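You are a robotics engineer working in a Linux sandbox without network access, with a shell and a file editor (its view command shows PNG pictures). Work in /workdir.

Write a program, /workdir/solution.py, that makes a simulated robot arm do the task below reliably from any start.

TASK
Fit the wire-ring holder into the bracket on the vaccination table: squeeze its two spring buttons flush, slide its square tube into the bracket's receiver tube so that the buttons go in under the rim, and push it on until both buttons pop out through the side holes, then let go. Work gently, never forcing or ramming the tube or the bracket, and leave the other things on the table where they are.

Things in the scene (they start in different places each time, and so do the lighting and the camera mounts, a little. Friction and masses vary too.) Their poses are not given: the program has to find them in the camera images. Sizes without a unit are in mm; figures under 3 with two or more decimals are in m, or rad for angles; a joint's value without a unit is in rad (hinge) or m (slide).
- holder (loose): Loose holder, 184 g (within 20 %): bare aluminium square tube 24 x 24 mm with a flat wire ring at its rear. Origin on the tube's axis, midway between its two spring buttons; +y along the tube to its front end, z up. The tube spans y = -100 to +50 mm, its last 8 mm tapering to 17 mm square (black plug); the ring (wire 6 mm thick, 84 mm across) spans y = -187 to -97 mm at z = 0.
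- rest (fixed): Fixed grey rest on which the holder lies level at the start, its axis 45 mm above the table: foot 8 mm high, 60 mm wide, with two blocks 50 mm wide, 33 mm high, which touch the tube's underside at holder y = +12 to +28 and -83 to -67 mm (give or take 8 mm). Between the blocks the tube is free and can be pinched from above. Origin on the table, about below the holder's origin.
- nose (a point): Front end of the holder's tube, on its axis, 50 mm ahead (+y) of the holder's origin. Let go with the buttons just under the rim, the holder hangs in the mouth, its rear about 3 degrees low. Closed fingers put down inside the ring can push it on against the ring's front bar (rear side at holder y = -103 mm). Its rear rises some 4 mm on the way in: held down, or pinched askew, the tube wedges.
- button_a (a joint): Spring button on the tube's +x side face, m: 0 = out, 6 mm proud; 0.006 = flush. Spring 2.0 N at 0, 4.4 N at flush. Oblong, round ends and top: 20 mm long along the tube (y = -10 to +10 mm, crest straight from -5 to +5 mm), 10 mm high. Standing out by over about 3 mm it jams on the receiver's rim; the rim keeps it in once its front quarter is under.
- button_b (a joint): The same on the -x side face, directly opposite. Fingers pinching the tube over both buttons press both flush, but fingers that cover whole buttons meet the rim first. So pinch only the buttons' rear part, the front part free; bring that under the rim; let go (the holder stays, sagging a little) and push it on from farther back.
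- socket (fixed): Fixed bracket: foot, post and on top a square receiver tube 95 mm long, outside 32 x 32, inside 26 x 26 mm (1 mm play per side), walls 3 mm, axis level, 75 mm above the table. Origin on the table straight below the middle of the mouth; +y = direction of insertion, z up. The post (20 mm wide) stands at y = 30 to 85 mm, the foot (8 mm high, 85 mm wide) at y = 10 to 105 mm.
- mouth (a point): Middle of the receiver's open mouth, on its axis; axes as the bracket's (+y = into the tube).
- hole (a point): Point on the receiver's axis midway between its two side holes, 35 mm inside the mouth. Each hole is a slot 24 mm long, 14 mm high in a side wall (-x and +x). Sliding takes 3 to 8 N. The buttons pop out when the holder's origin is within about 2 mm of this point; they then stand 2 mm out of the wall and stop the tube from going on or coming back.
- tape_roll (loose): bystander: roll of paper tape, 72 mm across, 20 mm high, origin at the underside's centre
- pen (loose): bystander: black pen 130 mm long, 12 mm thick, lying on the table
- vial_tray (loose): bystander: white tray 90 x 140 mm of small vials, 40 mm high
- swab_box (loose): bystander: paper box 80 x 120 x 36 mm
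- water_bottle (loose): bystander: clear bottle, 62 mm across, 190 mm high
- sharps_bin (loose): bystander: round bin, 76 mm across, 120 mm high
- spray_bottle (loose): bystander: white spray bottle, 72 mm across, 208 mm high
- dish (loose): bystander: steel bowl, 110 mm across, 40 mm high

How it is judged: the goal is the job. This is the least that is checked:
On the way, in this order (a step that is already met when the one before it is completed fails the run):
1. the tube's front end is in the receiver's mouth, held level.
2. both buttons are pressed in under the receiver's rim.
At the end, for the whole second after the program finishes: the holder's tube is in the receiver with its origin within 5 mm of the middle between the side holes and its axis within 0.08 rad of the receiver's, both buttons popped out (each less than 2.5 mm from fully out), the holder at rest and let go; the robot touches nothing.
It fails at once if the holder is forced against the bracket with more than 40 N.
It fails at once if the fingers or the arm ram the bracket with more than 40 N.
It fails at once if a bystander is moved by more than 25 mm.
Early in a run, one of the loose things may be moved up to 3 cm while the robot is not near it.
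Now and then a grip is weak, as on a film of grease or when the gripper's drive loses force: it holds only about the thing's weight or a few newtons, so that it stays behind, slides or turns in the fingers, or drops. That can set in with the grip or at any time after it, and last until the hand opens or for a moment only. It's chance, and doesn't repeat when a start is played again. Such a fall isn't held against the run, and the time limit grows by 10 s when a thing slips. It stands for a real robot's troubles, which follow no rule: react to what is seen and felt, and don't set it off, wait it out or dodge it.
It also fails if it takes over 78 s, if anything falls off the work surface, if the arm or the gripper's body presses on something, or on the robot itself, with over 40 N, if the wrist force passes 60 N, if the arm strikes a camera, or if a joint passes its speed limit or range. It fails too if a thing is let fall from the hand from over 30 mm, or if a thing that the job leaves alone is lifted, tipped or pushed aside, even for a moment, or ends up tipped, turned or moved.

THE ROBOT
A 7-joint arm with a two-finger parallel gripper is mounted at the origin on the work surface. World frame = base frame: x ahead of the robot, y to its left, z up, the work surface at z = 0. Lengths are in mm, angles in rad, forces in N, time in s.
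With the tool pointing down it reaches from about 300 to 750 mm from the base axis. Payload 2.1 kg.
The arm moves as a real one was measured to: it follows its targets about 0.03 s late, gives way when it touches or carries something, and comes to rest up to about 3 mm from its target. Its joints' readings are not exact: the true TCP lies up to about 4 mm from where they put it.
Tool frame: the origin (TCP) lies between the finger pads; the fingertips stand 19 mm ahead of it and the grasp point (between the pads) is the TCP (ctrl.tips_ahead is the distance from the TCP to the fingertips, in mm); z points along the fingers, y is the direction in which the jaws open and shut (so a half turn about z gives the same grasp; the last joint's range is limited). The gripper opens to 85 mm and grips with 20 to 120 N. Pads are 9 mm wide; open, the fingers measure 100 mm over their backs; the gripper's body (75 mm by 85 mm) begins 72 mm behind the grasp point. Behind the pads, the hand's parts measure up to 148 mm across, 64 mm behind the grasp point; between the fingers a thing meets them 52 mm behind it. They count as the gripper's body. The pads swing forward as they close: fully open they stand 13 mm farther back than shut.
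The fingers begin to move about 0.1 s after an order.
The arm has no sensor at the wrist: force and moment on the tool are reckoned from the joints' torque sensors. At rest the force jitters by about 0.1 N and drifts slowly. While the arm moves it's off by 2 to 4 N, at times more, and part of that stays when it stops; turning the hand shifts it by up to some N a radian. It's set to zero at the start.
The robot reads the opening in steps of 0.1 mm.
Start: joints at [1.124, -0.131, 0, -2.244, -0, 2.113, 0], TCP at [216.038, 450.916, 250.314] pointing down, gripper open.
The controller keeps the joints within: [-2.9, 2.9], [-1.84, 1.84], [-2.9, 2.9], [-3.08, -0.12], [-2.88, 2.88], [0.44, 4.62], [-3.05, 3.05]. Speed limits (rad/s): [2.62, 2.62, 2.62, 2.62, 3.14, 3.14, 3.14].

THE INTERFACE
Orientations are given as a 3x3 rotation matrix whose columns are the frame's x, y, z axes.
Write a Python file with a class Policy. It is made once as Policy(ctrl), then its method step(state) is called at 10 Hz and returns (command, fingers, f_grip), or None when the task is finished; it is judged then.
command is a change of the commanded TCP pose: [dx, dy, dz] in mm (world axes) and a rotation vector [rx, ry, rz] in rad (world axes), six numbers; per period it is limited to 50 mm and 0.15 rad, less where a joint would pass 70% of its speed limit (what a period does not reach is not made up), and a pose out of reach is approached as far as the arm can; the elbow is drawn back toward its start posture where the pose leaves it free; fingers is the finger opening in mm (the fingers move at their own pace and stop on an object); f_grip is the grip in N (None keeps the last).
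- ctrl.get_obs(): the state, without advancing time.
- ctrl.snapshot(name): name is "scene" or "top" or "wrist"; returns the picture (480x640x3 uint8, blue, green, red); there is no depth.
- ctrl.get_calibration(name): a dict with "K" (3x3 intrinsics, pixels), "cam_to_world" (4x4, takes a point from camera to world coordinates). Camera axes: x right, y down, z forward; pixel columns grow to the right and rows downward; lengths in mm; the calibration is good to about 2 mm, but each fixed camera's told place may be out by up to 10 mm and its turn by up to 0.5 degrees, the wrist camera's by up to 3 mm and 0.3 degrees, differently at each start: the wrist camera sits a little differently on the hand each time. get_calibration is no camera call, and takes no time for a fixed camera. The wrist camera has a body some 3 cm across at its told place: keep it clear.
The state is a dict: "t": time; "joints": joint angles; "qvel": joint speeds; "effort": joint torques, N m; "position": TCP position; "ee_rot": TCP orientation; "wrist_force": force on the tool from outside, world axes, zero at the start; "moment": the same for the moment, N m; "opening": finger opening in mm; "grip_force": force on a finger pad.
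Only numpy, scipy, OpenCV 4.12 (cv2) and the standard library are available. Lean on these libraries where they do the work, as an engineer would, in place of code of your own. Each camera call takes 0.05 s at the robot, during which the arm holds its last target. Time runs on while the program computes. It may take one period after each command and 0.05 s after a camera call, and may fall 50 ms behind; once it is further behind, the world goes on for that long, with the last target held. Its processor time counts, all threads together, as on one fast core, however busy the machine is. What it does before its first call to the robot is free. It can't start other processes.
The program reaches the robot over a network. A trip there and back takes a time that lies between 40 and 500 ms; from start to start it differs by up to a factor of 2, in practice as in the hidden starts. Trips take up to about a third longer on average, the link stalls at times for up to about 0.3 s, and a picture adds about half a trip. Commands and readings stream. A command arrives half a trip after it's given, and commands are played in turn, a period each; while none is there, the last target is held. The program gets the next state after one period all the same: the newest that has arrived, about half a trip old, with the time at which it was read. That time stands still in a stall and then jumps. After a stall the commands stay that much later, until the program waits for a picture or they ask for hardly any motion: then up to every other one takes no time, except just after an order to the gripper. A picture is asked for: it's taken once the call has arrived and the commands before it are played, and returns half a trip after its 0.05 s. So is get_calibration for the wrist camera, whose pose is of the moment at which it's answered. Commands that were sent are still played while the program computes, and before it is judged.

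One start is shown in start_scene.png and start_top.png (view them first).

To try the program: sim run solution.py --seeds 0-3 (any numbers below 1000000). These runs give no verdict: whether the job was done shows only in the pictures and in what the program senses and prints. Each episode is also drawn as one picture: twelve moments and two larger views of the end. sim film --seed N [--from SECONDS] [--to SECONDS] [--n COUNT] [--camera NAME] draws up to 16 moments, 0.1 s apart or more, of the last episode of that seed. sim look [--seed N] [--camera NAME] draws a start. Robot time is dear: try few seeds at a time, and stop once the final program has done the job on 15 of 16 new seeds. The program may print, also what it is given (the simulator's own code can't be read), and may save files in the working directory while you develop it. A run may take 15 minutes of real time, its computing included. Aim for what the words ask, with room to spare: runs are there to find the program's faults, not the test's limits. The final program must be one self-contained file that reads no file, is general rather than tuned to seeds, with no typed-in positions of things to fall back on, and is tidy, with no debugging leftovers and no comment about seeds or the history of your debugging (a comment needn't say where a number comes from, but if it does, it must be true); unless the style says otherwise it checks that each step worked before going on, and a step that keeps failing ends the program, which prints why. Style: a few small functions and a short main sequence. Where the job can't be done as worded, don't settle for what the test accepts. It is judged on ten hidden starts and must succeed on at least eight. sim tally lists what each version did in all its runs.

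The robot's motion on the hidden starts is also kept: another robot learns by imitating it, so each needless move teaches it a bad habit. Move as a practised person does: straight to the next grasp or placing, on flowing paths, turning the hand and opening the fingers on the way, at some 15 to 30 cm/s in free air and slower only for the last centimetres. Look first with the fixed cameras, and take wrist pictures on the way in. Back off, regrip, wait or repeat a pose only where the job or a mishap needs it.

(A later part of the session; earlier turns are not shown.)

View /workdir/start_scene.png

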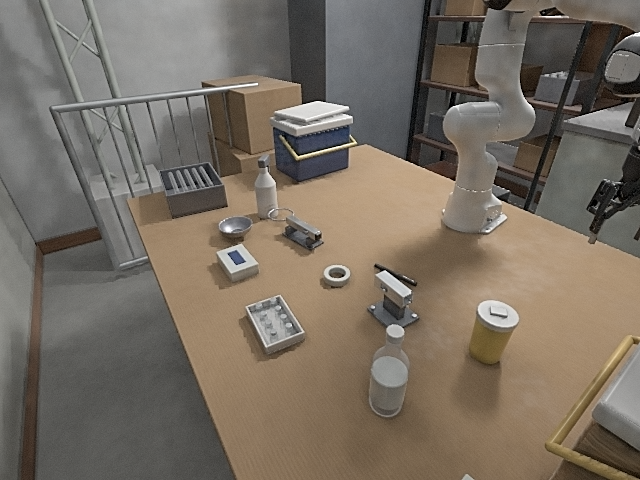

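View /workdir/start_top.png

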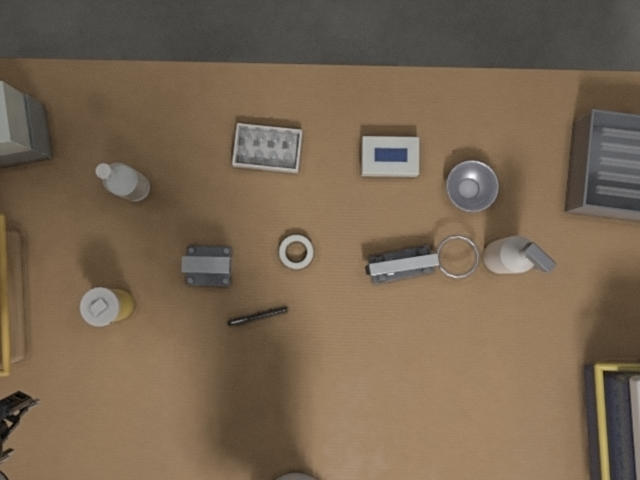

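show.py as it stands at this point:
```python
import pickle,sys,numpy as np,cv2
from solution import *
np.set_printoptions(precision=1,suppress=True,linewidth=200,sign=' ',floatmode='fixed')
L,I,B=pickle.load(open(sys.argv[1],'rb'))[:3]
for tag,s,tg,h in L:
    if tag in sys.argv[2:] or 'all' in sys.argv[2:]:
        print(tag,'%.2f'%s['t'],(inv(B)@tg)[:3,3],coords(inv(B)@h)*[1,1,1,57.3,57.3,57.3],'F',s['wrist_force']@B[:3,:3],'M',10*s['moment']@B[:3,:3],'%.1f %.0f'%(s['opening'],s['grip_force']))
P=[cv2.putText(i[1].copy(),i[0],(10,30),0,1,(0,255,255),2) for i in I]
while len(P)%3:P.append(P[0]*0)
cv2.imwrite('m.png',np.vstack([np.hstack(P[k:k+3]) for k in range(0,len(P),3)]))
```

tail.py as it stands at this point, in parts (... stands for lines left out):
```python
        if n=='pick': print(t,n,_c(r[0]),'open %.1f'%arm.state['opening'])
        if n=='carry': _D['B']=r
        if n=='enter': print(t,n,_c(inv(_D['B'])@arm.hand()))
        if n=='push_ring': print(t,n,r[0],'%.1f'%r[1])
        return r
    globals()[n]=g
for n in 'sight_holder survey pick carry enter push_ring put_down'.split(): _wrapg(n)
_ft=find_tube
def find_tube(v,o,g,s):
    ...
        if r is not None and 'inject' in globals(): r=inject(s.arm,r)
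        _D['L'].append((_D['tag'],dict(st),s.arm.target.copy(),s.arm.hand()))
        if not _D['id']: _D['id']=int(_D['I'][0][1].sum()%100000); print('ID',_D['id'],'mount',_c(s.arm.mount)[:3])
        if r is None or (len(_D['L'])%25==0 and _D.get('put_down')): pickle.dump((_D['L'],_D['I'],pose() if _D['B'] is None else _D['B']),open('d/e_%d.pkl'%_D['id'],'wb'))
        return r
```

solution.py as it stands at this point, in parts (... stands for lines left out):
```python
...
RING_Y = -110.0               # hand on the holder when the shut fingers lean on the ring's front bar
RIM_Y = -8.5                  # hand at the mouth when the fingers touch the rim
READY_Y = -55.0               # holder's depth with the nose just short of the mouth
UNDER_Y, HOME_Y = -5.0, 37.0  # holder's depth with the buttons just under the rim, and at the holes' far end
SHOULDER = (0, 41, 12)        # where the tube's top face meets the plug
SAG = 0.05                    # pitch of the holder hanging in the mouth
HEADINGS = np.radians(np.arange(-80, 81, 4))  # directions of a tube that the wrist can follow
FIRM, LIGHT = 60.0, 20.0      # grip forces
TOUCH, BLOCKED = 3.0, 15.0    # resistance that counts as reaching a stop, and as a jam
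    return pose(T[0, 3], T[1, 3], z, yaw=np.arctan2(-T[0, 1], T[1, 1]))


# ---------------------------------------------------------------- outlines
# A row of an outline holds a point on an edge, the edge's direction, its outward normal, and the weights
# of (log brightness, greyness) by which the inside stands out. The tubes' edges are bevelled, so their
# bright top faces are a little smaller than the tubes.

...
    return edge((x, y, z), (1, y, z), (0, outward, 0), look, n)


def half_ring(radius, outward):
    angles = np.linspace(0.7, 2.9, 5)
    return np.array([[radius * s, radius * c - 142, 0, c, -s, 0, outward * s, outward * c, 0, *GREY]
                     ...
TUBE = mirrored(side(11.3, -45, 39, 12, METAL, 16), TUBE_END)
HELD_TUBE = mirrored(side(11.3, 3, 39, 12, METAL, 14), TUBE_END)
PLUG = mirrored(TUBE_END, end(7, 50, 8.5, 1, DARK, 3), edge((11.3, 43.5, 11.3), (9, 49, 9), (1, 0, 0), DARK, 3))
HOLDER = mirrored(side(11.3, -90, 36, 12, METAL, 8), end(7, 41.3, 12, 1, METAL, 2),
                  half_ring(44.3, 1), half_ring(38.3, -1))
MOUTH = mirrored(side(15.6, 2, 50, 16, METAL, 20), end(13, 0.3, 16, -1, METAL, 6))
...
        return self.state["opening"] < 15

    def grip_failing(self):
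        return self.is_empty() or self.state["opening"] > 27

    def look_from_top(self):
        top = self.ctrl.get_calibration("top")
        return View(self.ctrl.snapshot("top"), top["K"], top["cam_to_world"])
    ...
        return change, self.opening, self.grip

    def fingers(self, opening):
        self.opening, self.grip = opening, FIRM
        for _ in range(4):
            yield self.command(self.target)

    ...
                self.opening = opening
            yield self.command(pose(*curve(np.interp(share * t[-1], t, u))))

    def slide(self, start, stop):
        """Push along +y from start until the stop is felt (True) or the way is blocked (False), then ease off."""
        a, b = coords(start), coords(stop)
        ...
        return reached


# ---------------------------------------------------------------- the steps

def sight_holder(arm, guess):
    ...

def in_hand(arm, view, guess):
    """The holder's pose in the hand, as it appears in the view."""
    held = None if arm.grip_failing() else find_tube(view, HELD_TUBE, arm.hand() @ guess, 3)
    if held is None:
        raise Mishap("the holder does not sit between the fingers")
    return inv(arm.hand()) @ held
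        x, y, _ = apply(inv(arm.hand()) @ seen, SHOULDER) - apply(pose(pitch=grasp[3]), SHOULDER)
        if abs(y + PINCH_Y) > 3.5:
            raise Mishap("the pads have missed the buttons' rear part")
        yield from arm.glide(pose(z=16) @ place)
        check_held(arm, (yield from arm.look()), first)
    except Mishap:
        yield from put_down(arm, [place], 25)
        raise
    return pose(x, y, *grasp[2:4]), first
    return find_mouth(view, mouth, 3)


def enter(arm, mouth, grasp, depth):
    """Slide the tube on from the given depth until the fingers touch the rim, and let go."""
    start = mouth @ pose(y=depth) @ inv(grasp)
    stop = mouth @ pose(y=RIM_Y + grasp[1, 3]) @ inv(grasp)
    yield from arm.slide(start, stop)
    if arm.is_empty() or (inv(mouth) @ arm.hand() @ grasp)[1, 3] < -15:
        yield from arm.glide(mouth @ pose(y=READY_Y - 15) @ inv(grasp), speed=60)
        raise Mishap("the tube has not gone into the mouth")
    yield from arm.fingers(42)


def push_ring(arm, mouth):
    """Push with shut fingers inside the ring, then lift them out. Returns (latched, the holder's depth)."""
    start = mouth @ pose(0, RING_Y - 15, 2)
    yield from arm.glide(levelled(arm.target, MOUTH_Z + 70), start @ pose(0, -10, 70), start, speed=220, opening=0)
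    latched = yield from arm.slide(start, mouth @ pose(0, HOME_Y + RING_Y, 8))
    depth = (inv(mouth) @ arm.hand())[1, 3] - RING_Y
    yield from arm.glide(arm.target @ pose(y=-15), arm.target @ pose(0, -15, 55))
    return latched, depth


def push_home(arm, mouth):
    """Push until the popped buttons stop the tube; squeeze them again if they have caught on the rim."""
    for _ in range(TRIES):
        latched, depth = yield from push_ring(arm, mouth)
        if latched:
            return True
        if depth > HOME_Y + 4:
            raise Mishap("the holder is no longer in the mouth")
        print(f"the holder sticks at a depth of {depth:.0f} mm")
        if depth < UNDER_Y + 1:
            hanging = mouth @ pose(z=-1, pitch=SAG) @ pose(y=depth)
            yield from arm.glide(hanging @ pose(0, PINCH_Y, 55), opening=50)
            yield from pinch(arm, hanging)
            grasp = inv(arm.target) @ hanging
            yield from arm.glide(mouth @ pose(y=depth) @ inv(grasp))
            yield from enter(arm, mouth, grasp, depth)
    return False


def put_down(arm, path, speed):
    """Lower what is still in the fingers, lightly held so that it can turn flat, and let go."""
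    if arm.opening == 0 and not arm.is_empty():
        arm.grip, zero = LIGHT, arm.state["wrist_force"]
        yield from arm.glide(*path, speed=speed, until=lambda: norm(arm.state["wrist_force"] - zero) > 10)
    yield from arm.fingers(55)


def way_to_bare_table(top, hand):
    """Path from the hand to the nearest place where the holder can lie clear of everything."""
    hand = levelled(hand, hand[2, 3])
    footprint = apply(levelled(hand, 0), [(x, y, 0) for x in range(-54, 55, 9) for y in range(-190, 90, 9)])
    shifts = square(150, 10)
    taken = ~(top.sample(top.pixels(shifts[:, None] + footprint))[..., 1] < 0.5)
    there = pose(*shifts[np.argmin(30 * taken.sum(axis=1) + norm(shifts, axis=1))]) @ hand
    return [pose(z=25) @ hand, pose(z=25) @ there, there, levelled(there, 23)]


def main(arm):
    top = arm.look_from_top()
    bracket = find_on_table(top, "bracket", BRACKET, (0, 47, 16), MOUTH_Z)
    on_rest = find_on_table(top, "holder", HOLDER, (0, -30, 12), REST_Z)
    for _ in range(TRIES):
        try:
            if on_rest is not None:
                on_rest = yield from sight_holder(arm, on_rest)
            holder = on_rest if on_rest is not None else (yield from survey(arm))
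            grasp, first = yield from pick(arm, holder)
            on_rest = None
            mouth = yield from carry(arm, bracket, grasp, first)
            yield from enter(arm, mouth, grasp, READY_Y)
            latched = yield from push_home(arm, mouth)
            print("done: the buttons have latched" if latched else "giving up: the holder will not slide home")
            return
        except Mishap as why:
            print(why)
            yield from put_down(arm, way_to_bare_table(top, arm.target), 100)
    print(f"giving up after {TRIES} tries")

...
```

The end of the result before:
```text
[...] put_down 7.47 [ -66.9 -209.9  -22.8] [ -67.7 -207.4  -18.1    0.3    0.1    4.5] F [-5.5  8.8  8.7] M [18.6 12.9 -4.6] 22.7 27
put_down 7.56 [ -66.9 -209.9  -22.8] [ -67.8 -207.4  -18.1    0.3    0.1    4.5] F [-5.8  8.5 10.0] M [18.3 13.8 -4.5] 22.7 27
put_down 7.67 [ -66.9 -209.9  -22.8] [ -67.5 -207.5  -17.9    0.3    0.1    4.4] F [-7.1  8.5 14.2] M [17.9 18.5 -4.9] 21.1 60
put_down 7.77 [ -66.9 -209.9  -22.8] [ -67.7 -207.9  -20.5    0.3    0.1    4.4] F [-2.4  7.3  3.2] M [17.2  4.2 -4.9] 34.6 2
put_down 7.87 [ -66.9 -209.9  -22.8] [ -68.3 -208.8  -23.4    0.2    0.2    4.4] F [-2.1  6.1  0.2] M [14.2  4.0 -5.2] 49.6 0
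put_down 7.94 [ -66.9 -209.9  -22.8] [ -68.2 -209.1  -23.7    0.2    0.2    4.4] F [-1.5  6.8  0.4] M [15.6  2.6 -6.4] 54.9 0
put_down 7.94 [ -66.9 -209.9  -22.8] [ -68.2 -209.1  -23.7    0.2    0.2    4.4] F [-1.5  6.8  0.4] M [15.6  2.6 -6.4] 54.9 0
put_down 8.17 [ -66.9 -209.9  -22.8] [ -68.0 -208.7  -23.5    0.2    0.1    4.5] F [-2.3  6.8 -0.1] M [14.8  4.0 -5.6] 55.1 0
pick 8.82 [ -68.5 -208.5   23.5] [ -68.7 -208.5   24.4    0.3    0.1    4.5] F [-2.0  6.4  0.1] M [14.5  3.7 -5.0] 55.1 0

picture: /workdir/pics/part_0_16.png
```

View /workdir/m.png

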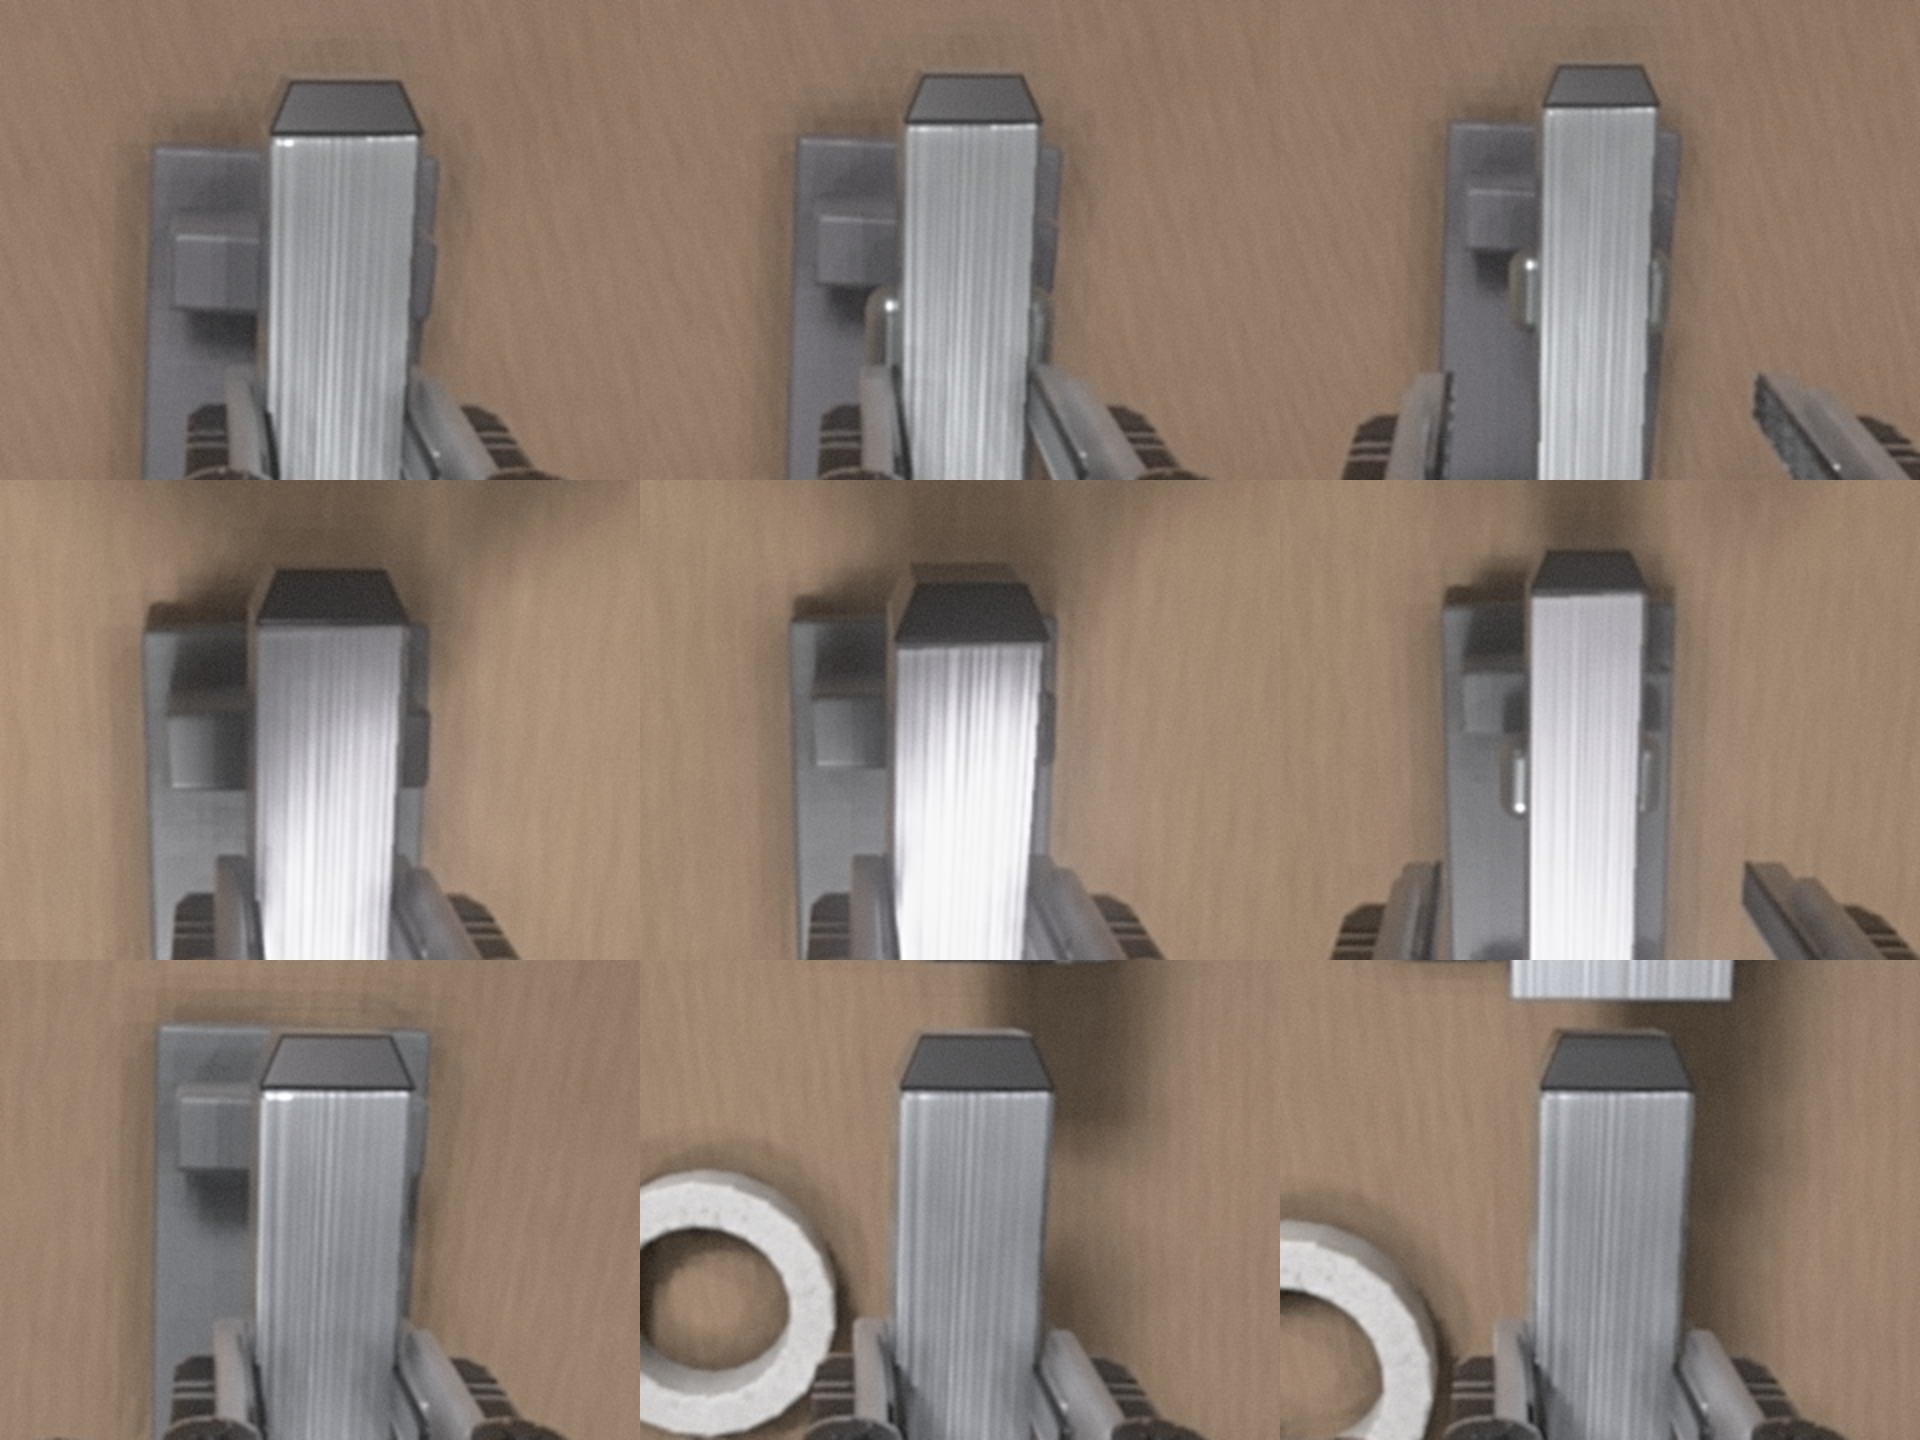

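```bash
cd /workdir; python3 - <<'E'
s=open('solution.py').read()
def rep(a,b):
    global s
    assert a in s,a
    s=s.replace(a,b)
def cut(a,b,new):
    global s
    i=s.index(a);j=s.index(b,i);s=s[:i]+new+s[j:]
rep('return self.is_empty() or self.state["opening"] > 27','return self.is_empty() or self.state["opening"] > 27 or self.state["grip_force"] < 0.8 * FIRM')
rep('self.opening, self.grip = opening, FIRM\n','self.opening, self.grip = opening, LIGHT if opening else FIRM\n')
cut('    def slide(','# ---------------------------------------------------------------- the steps','''    def slide(self, start, stop, until=lambda: False):
        """Push along +y from start until the stop is felt (True) or something is amiss (False), then ease off."""
        a, b = coords(start), coords(stop)
        length = -(inv(stop) @ start)[1, 3]
        zero, done = self.state["wrist_force"], 0.0
        for _ in range(60):
            left = -(inv(stop) @ self.hand())[1, 3]
            force = (self.state["wrist_force"] - zero) @ stop[:3, :3]
            lead = done - (length - left)
            reached = abs(left) < 3.5 and -force[1] > TOUCH and done > length + 2
            if reached or norm(force) > BLOCKED or left < -6 or until():
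                break
            if lead < 20:  # the arm is a spring, so this bounds the force when readings are late
                done += PERIOD * np.clip(min(15 + 8 * done, 10 + 1.5 * (length - done)), 10, 40)
            yield self.command(pose(*a + (b - a) * done / length))
        if -force[1] > TOUCH:
            yield self.command(self.target @ pose(y=-max(lead - 1, 0)))
        return reached


''')
rep('yield from arm.glide(pose(z=16) @ place)','yield from arm.glide(pose(z=16) @ place, until=arm.grip_failing)')
rep('yield from put_down(arm, [place], 25)','yield from lower_and_release(arm, place[2, 3] + 3)')
cut('    held = None if arm','    if held is None','''    if arm.grip_failing():
        raise Mishap("the grip has given way")
    held = find_tube(view, HELD_TUBE, arm.hand() @ guess, 3)
''')
cut('def enter(','def main(','''def enter(arm, mouth, grasp, depth):
    """Slide the tube on from the given depth and let go. True if it was held firmly up to the rim."""
    start, stop = (mouth @ pose(y=y) @ inv(grasp) for y in (depth, RIM_Y + grasp[1, 3]))
    at_rim = yield from arm.slide(start, stop, until=arm.grip_failing)
    if (inv(mouth) @ arm.hand() @ grasp)[1, 3] < HANGS_Y:
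        yield from arm.glide(mouth @ pose(y=READY_Y - 15) @ inv(grasp), speed=60)
        raise Mishap("the tube has not gone into the mouth")
    yield from arm.fingers(46)
    return at_rim


def push_ring(arm, mouth):
    """Push with shut fingers inside the ring, then lift them out. True if the buttons stopped the tube."""
    start = mouth @ pose(0, RING_Y - 15, 2)
    yield from arm.glide(levelled(arm.target, MOUTH_Z + 70), start @ pose(0, -10, 70), start, speed=220, opening=0)
    latched = yield from arm.slide(start, mouth @ pose(0, HOME_Y + RING_Y, 8))
    yield from arm.glide(arm.target @ pose(y=-15), arm.target @ pose(0, -15, 55))
    return latched


def sight_depth(arm, mouth):
    """How deep the holder hangs in the mouth, judged by its rear end."""
    yield from arm.glide(levelled(arm.target, MOUTH_Z + 110), mouth @ pose(0, -145, 110), opening=85)
    view = yield from arm.look()
    depths = np.arange(HANGS_Y - 8, HOME_Y + 5, 0.5)
    scores = [sum(contrast(view, REAR, hanging(mouth, d), gap=g)[0] for g in (0.5, 1.5, 3)) / 3 for d in depths]
    if max(scores) < 0.4:
        raise Mishap("the holder is no longer in the mouth")
    return depths[np.argmax(scores)]


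def squeeze_again(arm, mouth, depth):
    """Pinch the buttons of the hanging holder, level it and enter it once more."""
    holder = hanging(mouth, depth)
    yield from arm.glide(holder @ pose(0, PINCH_Y, 55), opening=55)
    yield from pinch(arm, holder)
    grasp = inv(arm.target) @ holder
    yield from arm.glide(mouth @ pose(y=depth) @ inv(grasp))
    return (yield from enter(arm, mouth, grasp, depth))


def push_home(arm, mouth, buttons_under):
    """Push the holder on until it latches, squeezing the buttons again if they are not under the rim."""
    for _ in range(TRIES):
        if buttons_under and (yield from push_ring(arm, mouth)):
            return True
        depth = yield from sight_depth(arm, mouth)
        print(f"the holder has stopped at a depth of {depth:.0f} mm")
        if abs(depth - HOME_Y) < 3:
            return True
        buttons_under = depth > UNDER_Y + 2 or (yield from squeeze_again(arm, mouth, depth))
    return False


def lower_and_release(arm, z):
    """Lower the lightly held holder until it is borne or the hand is at height z, and let go."""
    arm.grip = LIGHT
    yield from arm.glide(pose(z=z - arm.target[2, 3]) @ arm.target, speed=12, until=arm.feeler(5))
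    yield from arm.fingers(55)


def lay_on_table(arm, top):
    """Lay a holder that is still in the fingers on the nearest bare stretch of table."""
    if arm.opening > 0 or arm.is_empty():
        return
    footprint = apply(levelled(arm.target, 0), [(x, y, 0) for x in range(-54, 55, 9) for y in range(-190, 90, 9)])
    shifts = square(150, 10)
    bare = top.sample(top.pixels(shifts[:, None] + footprint))[..., 1] < 0.5
    there = pose(*shifts[np.argmax(30 * bare.sum(axis=1) - norm(shifts, axis=1))]) @ arm.target
    arm.grip = LIGHT
    yield from arm.glide(there, there, levelled(there, 40), speed=100, until=arm.feeler(12))
    yield from lower_and_release(arm, 24)


''')
rep('''            yield from enter(arm, mouth, grasp, READY_Y)
            latched = yield from push_home(arm, mouth)''','''            buttons_under = yield from enter(arm, mouth, grasp, READY_Y)
            latched = yield from push_home(arm, mouth, buttons_under)''')
rep('put_down(arm, way_to_bare_table(top, arm.target), 100)','lay_on_table(arm, top)')
rep('    def look_from_top','''    def feeler(self, limit):
        """A test for whether the force on the hand has changed by over limit from what it is now."""
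        zero = self.state["wrist_force"]
        return lambda: norm(self.state["wrist_force"] - zero) > limit

    def look_from_top''')
rep('SAG = 0.05                    # pitch of the holder hanging in the mouth\n','')
rep('UNDER_Y, HOME_Y =',"HANGS_Y = -28.0               # holder's depth from which it stays in the mouth when let go\nUNDER_Y, HOME_Y =")
rep('''

# ---------------------------------------------------------------- outlines''','''

def hanging(mouth, depth):
    """Pose of the holder let go in the mouth: its rear sags as far as the 2 mm of play allow."""
    return mouth @ pose(z=-1, pitch=2 / (depth + 43)) @ pose(y=depth)


# ---------------------------------------------------------------- outlines''')
cut('HOLDER = mirrored','MOUTH = ','''HALF_RING = np.vstack([half_circle(44.3, 1), half_circle(38.3, -1)])
HOLDER = mirrored(side(11.3, -90, 36, 12, METAL, 8), end(7, 41.3, 12, 1, METAL, 2), HALF_RING)
REAR = mirrored(end(8, -99.5, 12, -1, METAL, 4), HALF_RING)
''')
rep('def half_ring','def half_circle')
open('solution.py','w').write(s)
t=open('tail.py').read()
t=t.replace("push_ring put_down'","push_ring lower_and_release lay_on_table sight_depth squeeze_again'").replace("print(t,n,r[0],'%.1f'%r[1])","print(t,n,r,'%.1f'%(max((inv(_D['B'])@l[3])[1,3] for l in _D['L'][-15:])-RING_Y))\n        if n=='lower_and_release': print(t,n,_c(arm.hand()))").replace("_D.get('put_down')","_D.get('lay_on_table')")
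open('tail.py','w').write(t)
E
cat > inj.sh <<'E'
# usage: inj.sh name seed phase step opening duration
cat solution.py tail.py > $1.py; cat >> $1.py <<F
_J=dict(n=0,over=False)
def inject(arm,r):
    if _J['over']: return r
    if _J['n'] or (_D['tag']=='$3' and len(_D['L'])-_D['n0']>=$4):
        _J['n']+=1
        if r[1]>0 or _J['n']>$6: _J['over']=True; return r
        return r[0],$5,r[2]
    return r
F
sim run $1.py --seeds $2
E
sh inj.sh ia 20 carry 8 29 999; sh inj.sh ib 21 carry 11 50 4; sh inj.sh ic 22 enter 9 34 999
```

```text
seed 20: ran (35.88 s, 1.12 s of it while the program computed)
  peaks (forces smoothed over 0.04 s; joint_speed as a share of its limit): {'wrist_N': 7.64, 'joint_speed': 0.37}
  printed:
    ID 68838 mount [-19.7  69.2 151.1]
        tube (array([-3.2,  9.1,  6.6]), '1.00 0.79')
    4.4 sight_holder [ 508.8 -203.6   45.     0.     0.    18.5]
        tube (array([-0.9,  1. ,  2.6]), '0.97 0.75')
    7.3 lower_and_release [ 512.  -212.    54.2   -0.    -0.    18.6]
    the grip has given way
        tube (array([-1.8,  1.1,  5.8]), '0.97 0.82')
    8.2 sight_holder [ 507.9 -203.3   45.     0.     0.    19. ]
        tube (array([-0.7,  0.4,  2.2]), '0.97 0.83')
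        tube (array([ 0.1, -0.2, -1.6]), '0.96 0.87')
    10.4 pick [-0.4 10.2 -8.3  0.1  0.   0. ] open 21.4
    the grip has given way
    16.0 lower_and_release [617.4  -6.8  25.7  -0.1   0.    7.3]
    22.6 survey [615.7  11.4  10.8  -0.4   0.4   3.1]
        tube (array([-1.2,  1.3,  7.7]), '1.00 0.52')
        tube (array([ 0.2, -0.1, -0.7]), '1.00 0.73')
    25.0 pick [ -0.2   9.6 -12.3  -0.    0.    0. ] open 21.3
        tube (array([ 0.4, -0.8, -5.7]), '0.93 0.97')
        mouth [-2.1  2.9  0.   0.   0.   0.4] 0.96
        tube (array([ 0.4, -0.7, -5.4]), '1.00 0.97')
        mouth [ 0.2  2.5  0.   0.   0.  -0.2] 1.00
    30.0 enter [ 0.5 -9.6 12.   0.1 -0.1 -0.1]
    34.4 push_ring True 36.9
    done: the buttons have latched
seed 20 drawn, picture: /workdir/pics/film_23_20.png
1 run
seed 21: ran (31.23 s, 1.12 s of it while the program computed)
  peaks (forces smoothed over 0.04 s; joint_speed as a share of its limit): {'wrist_N': 6.84, 'joint_speed': 0.38}
  printed:
    ID 37913 mount [-20.   68.1 151. ]
        tube (array([-11.3, -12.1,   0.6]), '0.94 0.93')
    4.3 sight_holder [ 535.3 -111.5   45.     0.     0.   -14.1]
        tube (array([-0.7,  0.5, -1.9]), '1.00 0.98')
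        tube (array([-0. ,  0. ,  0.3]), '1.00 0.97')
    6.8 pick [-0.9  9.6 -7.6 -0.   0.   0. ] open 21.5
    the grip has given way
    12.0 lower_and_release [512.3  90.1  25.9  -0.1   0.3 -16.6]
    18.4 survey [593.4 105.3  23.9  -6.1  -2.1 -26.9]
        tube (array([-1.6,  0. , -0. ]), '1.00 0.77')
        tube (array([-0. ,  0. ,  0.5]), '1.00 0.92')
    20.7 pick [-1.6 10.5 -8.   0.1  0.   0. ] open 21.5
        tube (array([ 0.1, -0.1, -0.4]), '1.00 1.00')
        mouth [ -9.  -15.4   0.    0.    0.    0.5] 0.95
        tube (array([ 0.1, -0. , -0.3]), '1.00 1.00')
        mouth [-1.6 -0.5  0.   0.   0.  -0.4] 1.00
    25.7 enter [ 1.8 -7.8  9.  -0.   0.  -0.1]
    29.8 push_ring True 37.2
    done: the buttons have latched
seed 21 drawn, picture: /workdir/pics/film_24_21.png
1 run
seed 22: ran (22.3 s, 0.72 s of it while the program computed)
  peaks (forces smoothed over 0.04 s; joint_speed as a share of its limit): {'wrist_N': 6.1, 'joint_speed': 0.28}
  printed:
    ID 54739 mount [-20.3  69.9 152.7]
        tube (array([0.7, 0.9, 3.6]), '0.98 0.96')
    4.1 sight_holder [ 506.2 -112.1   45.     0.     0.    11. ]
        tube (array([-0.4,  0.6, -0.3]), '1.00 0.99')
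        tube (array([ 0.1, -0.1, -0.7]), '0.99 0.99')
    6.8 pick [-0.4  9.3 -7.9 -0.1  0.   0. ] open 21.4
        tube (array([-0. , -0. ,  0.3]), '0.77 0.98')
        mouth [ 0.6 -0.4  0.   0.   0.   1.3] 0.98
        tube (array([-0.5, -0.7, -0.5]), '0.95 0.98')
        mouth [ 0.1  0.2  0.   0.   0.  -0.2] 1.00
    10.7 enter [  1.  -24.4   9.    0.1  -0.1  -0. ]
    the holder has stopped at a depth of -13 mm
    16.4 enter [ 0.2 -9.5  8.4 -0.2 -0.1 -0.1]
    20.7 push_ring True 37.3
    done: the buttons have latched
seed 22 drawn, picture: /workdir/pics/film_25_22.png
1 run
```

View /workdir/pics/film_24_21.png

```bash
cd /workdir; python3 show.py d/e_68838.pkl pick lower_and_release | sed -n 9,26p; echo;  python3 show.py d/e_37913.pkl carry lay_on_table lower_and_release| sed -n 10,30p; python3 show.py d/e_37913.pkl
```

View /workdir/m.png

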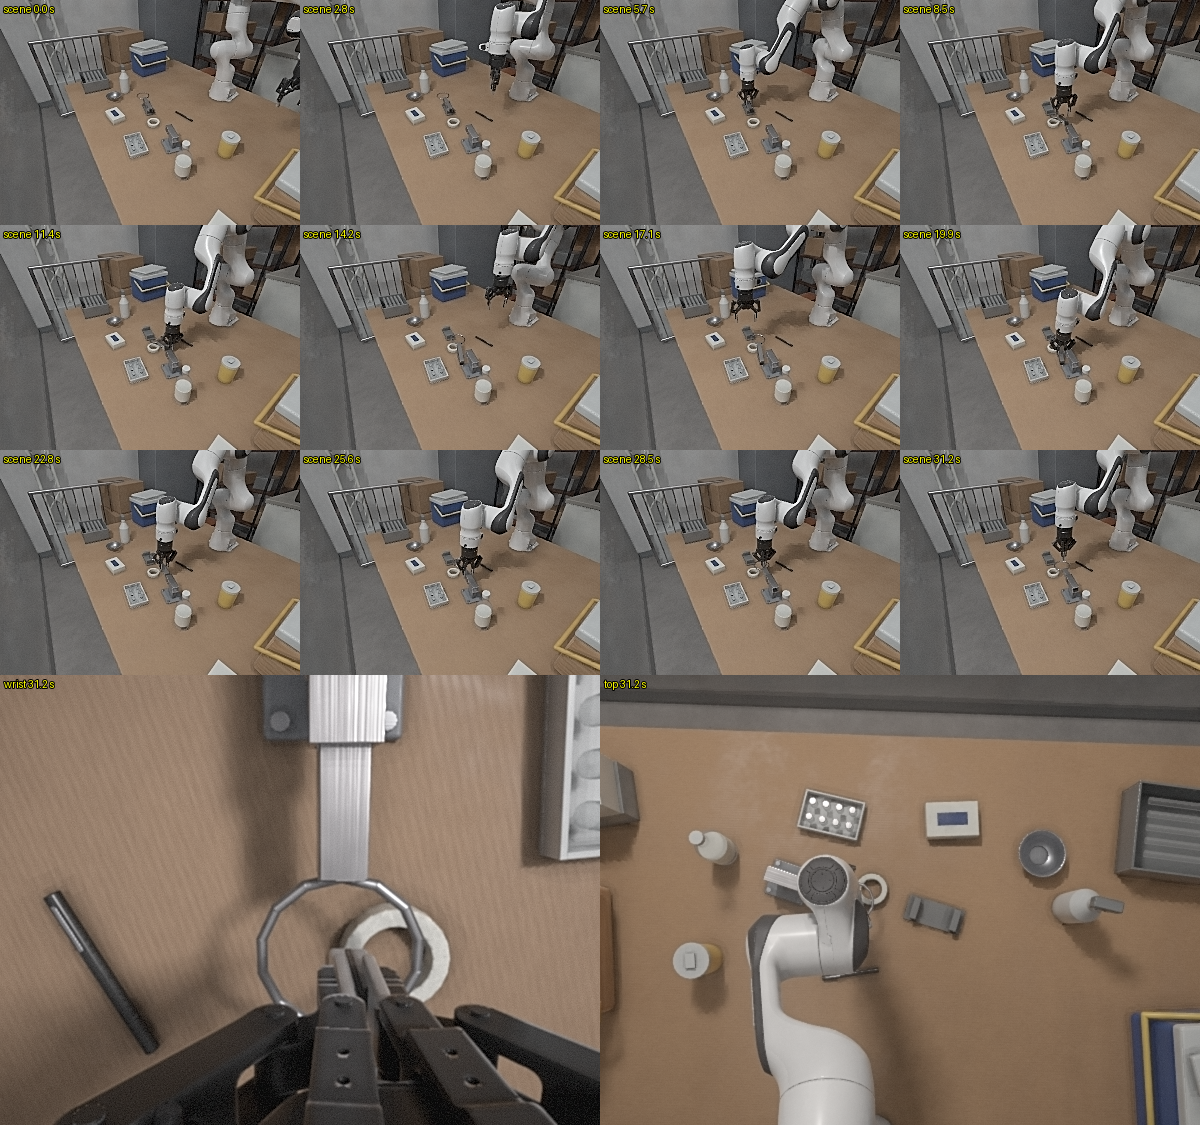

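```text
pick 5.28 [ -13.3 -342.2  -23.0] [ -14.9 -341.3  -23.7   -0.1    0.3   17.3] F [ 5.4 -9.1  0.1] M [-4.4 -2.9  9.7] 55.1 0
pick 5.38 [ -13.3 -342.2  -23.0] [ -14.5 -341.1  -23.7    0.0    0.2   17.2] F [ 5.7 -8.6  1.4] M [-4.1 -2.5  9.1] 55.1 0
pick 5.48 [ -13.3 -342.2  -23.0] [ -14.4 -341.0  -23.9    0.1    0.2   17.3] F [ 5.4 -8.7  1.4] M [-4.1 -2.2  9.0] 51.5 0
pick 5.58 [ -13.3 -342.2  -23.0] [ -14.3 -341.0  -24.0    0.1    0.2   17.4] F [ 7.3 -7.5  1.9] M [-1.3 -8.1  8.7] 36.6 1
pick 5.68 [ -13.3 -342.2  -23.0] [ -13.4 -340.9  -22.9    0.1    0.0   17.4] F [ 4.5 -5.8  8.3] M [ 4.0  3.9  8.7] 22.1 46
pick 5.78 [ -13.3 -342.2  -21.7] [ -13.7 -341.0  -22.8    0.1    0.1   17.3] F [ 5.4 -8.2  1.4] M [-3.7 -3.3  9.0] 21.5 61
pick 6.03 [ -13.3 -342.2  -21.7] [ -13.8 -341.0  -23.0    0.1    0.1   17.4] F [ 6.0 -8.8 -0.7] M [-4.2 -5.4  9.1] 23.5 11
lower_and_release 6.13 [ -13.3 -342.2  -21.6] [ -13.9 -341.0  -23.0    0.1    0.1   17.4] F [ 6.2 -8.5 -1.1] M [-3.7 -5.4  9.1] 23.5 11
lower_and_release 6.39 [ -13.3 -342.2  -21.3] [ -13.9 -341.0  -22.9    0.1    0.1   17.4] F [ 5.7 -8.2 -0.9] M [-3.7 -3.4  8.6] 23.1 23
lower_and_release 6.49 [ -13.3 -342.2  -20.8] [ -13.9 -341.0  -22.9    0.1    0.1   17.4] F [ 6.6 -8.2 -0.1] M [-3.3 -4.9  9.0] 23.1 23
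lower_and_release 6.59 [ -13.3 -342.2  -20.3] [ -13.9 -341.1  -22.9    0.1    0.1   17.4] F [ 6.5 -8.6 -1.1] M [-3.9 -4.7  9.5] 23.1 23
lower_and_release 6.69 [ -13.3 -342.2  -20.1] [ -13.9 -341.1  -22.7    0.1    0.1   17.4] F [ 6.5 -8.3 -1.7] M [-3.5 -4.0  8.9] 23.1 23
lower_and_release 6.78 [ -13.3 -342.2  -20.0] [ -13.9 -341.3  -22.5    0.1    0.1   17.4] F [ 6.5 -8.3 -1.6] M [-3.6 -3.9  8.6] 23.1 23
lower_and_release 6.88 [ -13.3 -342.2  -20.0] [ -13.7 -341.4  -22.2    0.1    0.1   17.4] F [ 6.3 -8.3 -2.0] M [-3.6 -4.0  8.8] 23.1 23
lower_and_release 6.99 [ -13.3 -342.2  -20.0] [ -13.6 -341.4  -22.0    0.0    0.1   17.4] F [ 6.0 -8.3 -1.8] M [-3.4 -3.8  8.7] 23.1 23
lower_and_release 7.09 [ -13.3 -342.2  -20.0] [ -13.7 -341.3  -22.1    0.1    0.1   17.4] F [ 5.9 -8.7 -1.6] M [-4.2 -4.0  9.3] 25.5 4
lower_and_release 7.18 [ -13.3 -342.2  -20.0] [ -13.6 -341.5  -21.8    0.0    0.1   17.4] F [ 5.8 -8.7  0.1] M [-4.3 -3.9  9.2] 39.0 0
pick 7.99 [ -14.7 -340.9   23.2] [ -14.9 -340.6   24.1    0.2    0.2   17.4] F [ 7.3 -9.1  0.9] M [-4.6 -4.5  9.6] 55.1 0

carry 7.67 [ 14.0 -88.7  41.1] [  23.1 -170.1   37.8    0.1    0.0    1.2] F [ 0.2 -6.4 -2.7] M [-3.5 -2.1 -0.6] 21.5 60
carry 7.78 [ 11.8 -72.3  40.5] [  19.9 -142.4   40.4    0.2   -0.0    1.0] F [ 0.4 -3.3 -1.8] M [ 0.4 -2.0 -1.1] 21.5 60
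carry 7.86 [ 10.7 -64.1  40.1] [  14.8 -113.6   41.2    0.3    0.0    0.8] F [ 0.1  0.8 -1.2] M [ 4.9 -0.6 -1.8] 21.5 60
carry 7.96 [ 10.4 -62.1  40.0] [ 10.7 -89.5  40.0   0.2   0.1   0.5] F [-1.1 -0.9 -3.1] M [ 3.4  0.1 -1.4] 21.5 60
carry 8.07 [ 10.4 -62.1  40.0] [  9.9 -74.2  38.8   0.2   0.0   0.2] F [-0.3 -2.0 -2.5] M [ 3.1 -1.5 -1.6] 21.5 60
lay_on_table 8.18 [  8.7 -61.5  39.3] [  9.5 -61.5  39.3   0.1   0.0  -0.2] F [-0.2  0.4 -1.9] M [ 3.2 -1.2 -0.7] 23.0 27
lay_on_table 8.56 [  5.6 -61.8  39.3] [  9.5 -61.5  39.3   0.1   0.0  -0.2] F [-1.2 -2.4  0.1] M [ 3.4 -2.6 -0.9] 50.0 0
lay_on_table 8.68 [ -0.7 -62.4  39.2] [  9.5 -61.5  39.2   0.1   0.0  -0.2] F [-1.1 -2.8 -0.1] M [ 3.2 -2.2 -1.0] 50.0 0
lay_on_table 8.77 [ -9.3 -63.2  39.0] [  8.9 -61.7  39.1   0.1   0.1  -0.2] F [-0.2 -2.3  0.5] M [ 3.8 -3.0 -1.4] 50.0 0
lay_on_table 8.88 [-18.6 -64.1  38.3] [  4.2 -62.6  38.8  -0.0   0.3  -0.0] F [-0.6 -1.5 -0.8] M [ 1.2 -2.2  0.2] 39.1 0
lay_on_table 8.97 [-27.7 -64.9  35.9] [ -3.1 -63.2  39.2  -0.1   0.4  -0.0] F [-0.2 -1.4 -0.2] M [ 1.5 -1.9 -0.5] 25.4 0
lay_on_table 9.07 [-34.9 -65.6  30.0] [-13.6 -63.8  39.4  -0.1   0.3  -0.0] F [-0.6 -0.7  0.8] M [ 2.0 -2.4  0.2] 9.0 0
lay_on_table 9.18 [-38.5 -65.9  21.4] [-23.3 -64.8  38.0  -0.1   0.3  -0.0] F [ 0.8 -0.5  1.3] M [ 2.8 -1.2 -2.1] 0.0 0
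lay_on_table 9.27 [-40.1 -66.1  12.1] [-31.1 -65.8  34.7  -0.1   0.3  -0.0] F [-0.4 -2.2  0.9] M [ 2.8 -1.2 -2.1] 0.0 0
lay_on_table 9.38 [-40.8 -66.1   2.7] [-38.0 -66.5  27.1  -0.1   0.3  -0.0] F [-1.4 -1.5  2.0] M [ 4.5 -3.3 -0.3] 0.0 0
lay_on_table 9.47 [-41.1 -66.2  -6.7] [-41.0 -67.0  17.9  -0.1   0.3  -0.1] F [-0.8 -2.2  1.6] M [ 4.8 -2.6 -1.8] 0.0 0
lay_on_table 9.57 [-41.2 -66.2 -16.1] [-41.5 -67.0   7.9  -0.0   0.3  -0.1] F [-0.9 -1.6  0.7] M [ 3.1 -2.8 -0.4] 0.0 0
lay_on_table 9.68 [-41.3 -66.2 -24.8] [-41.6 -66.8  -1.8  -0.0   0.3  -0.1] F [-1.6 -0.6  0.5] M [ 1.8 -3.5  1.8] 0.0 0
lay_on_table 9.77 [-41.3 -66.2 -31.1] [-42.0 -66.6 -10.2  -0.0   0.3  -0.1] F [-2.4 -1.9 -0.4] M [ 1.4 -3.0  1.5] 0.0 0
lay_on_table 9.86 [-41.3 -66.2 -34.2] [-42.2 -66.6 -18.5  -0.0   0.3  -0.1] F [-0.6 -1.4 -0.1] M [ 2.0 -1.7 -0.6] 0.0 0
lay_on_table 9.97 [-41.3 -66.2 -35.0] [-42.1 -66.7 -28.2  -0.1   0.3  -0.1] F [-0.7 -0.8 -0.9] M [ 0.5 -1.5  0.3] 0.0 0
```

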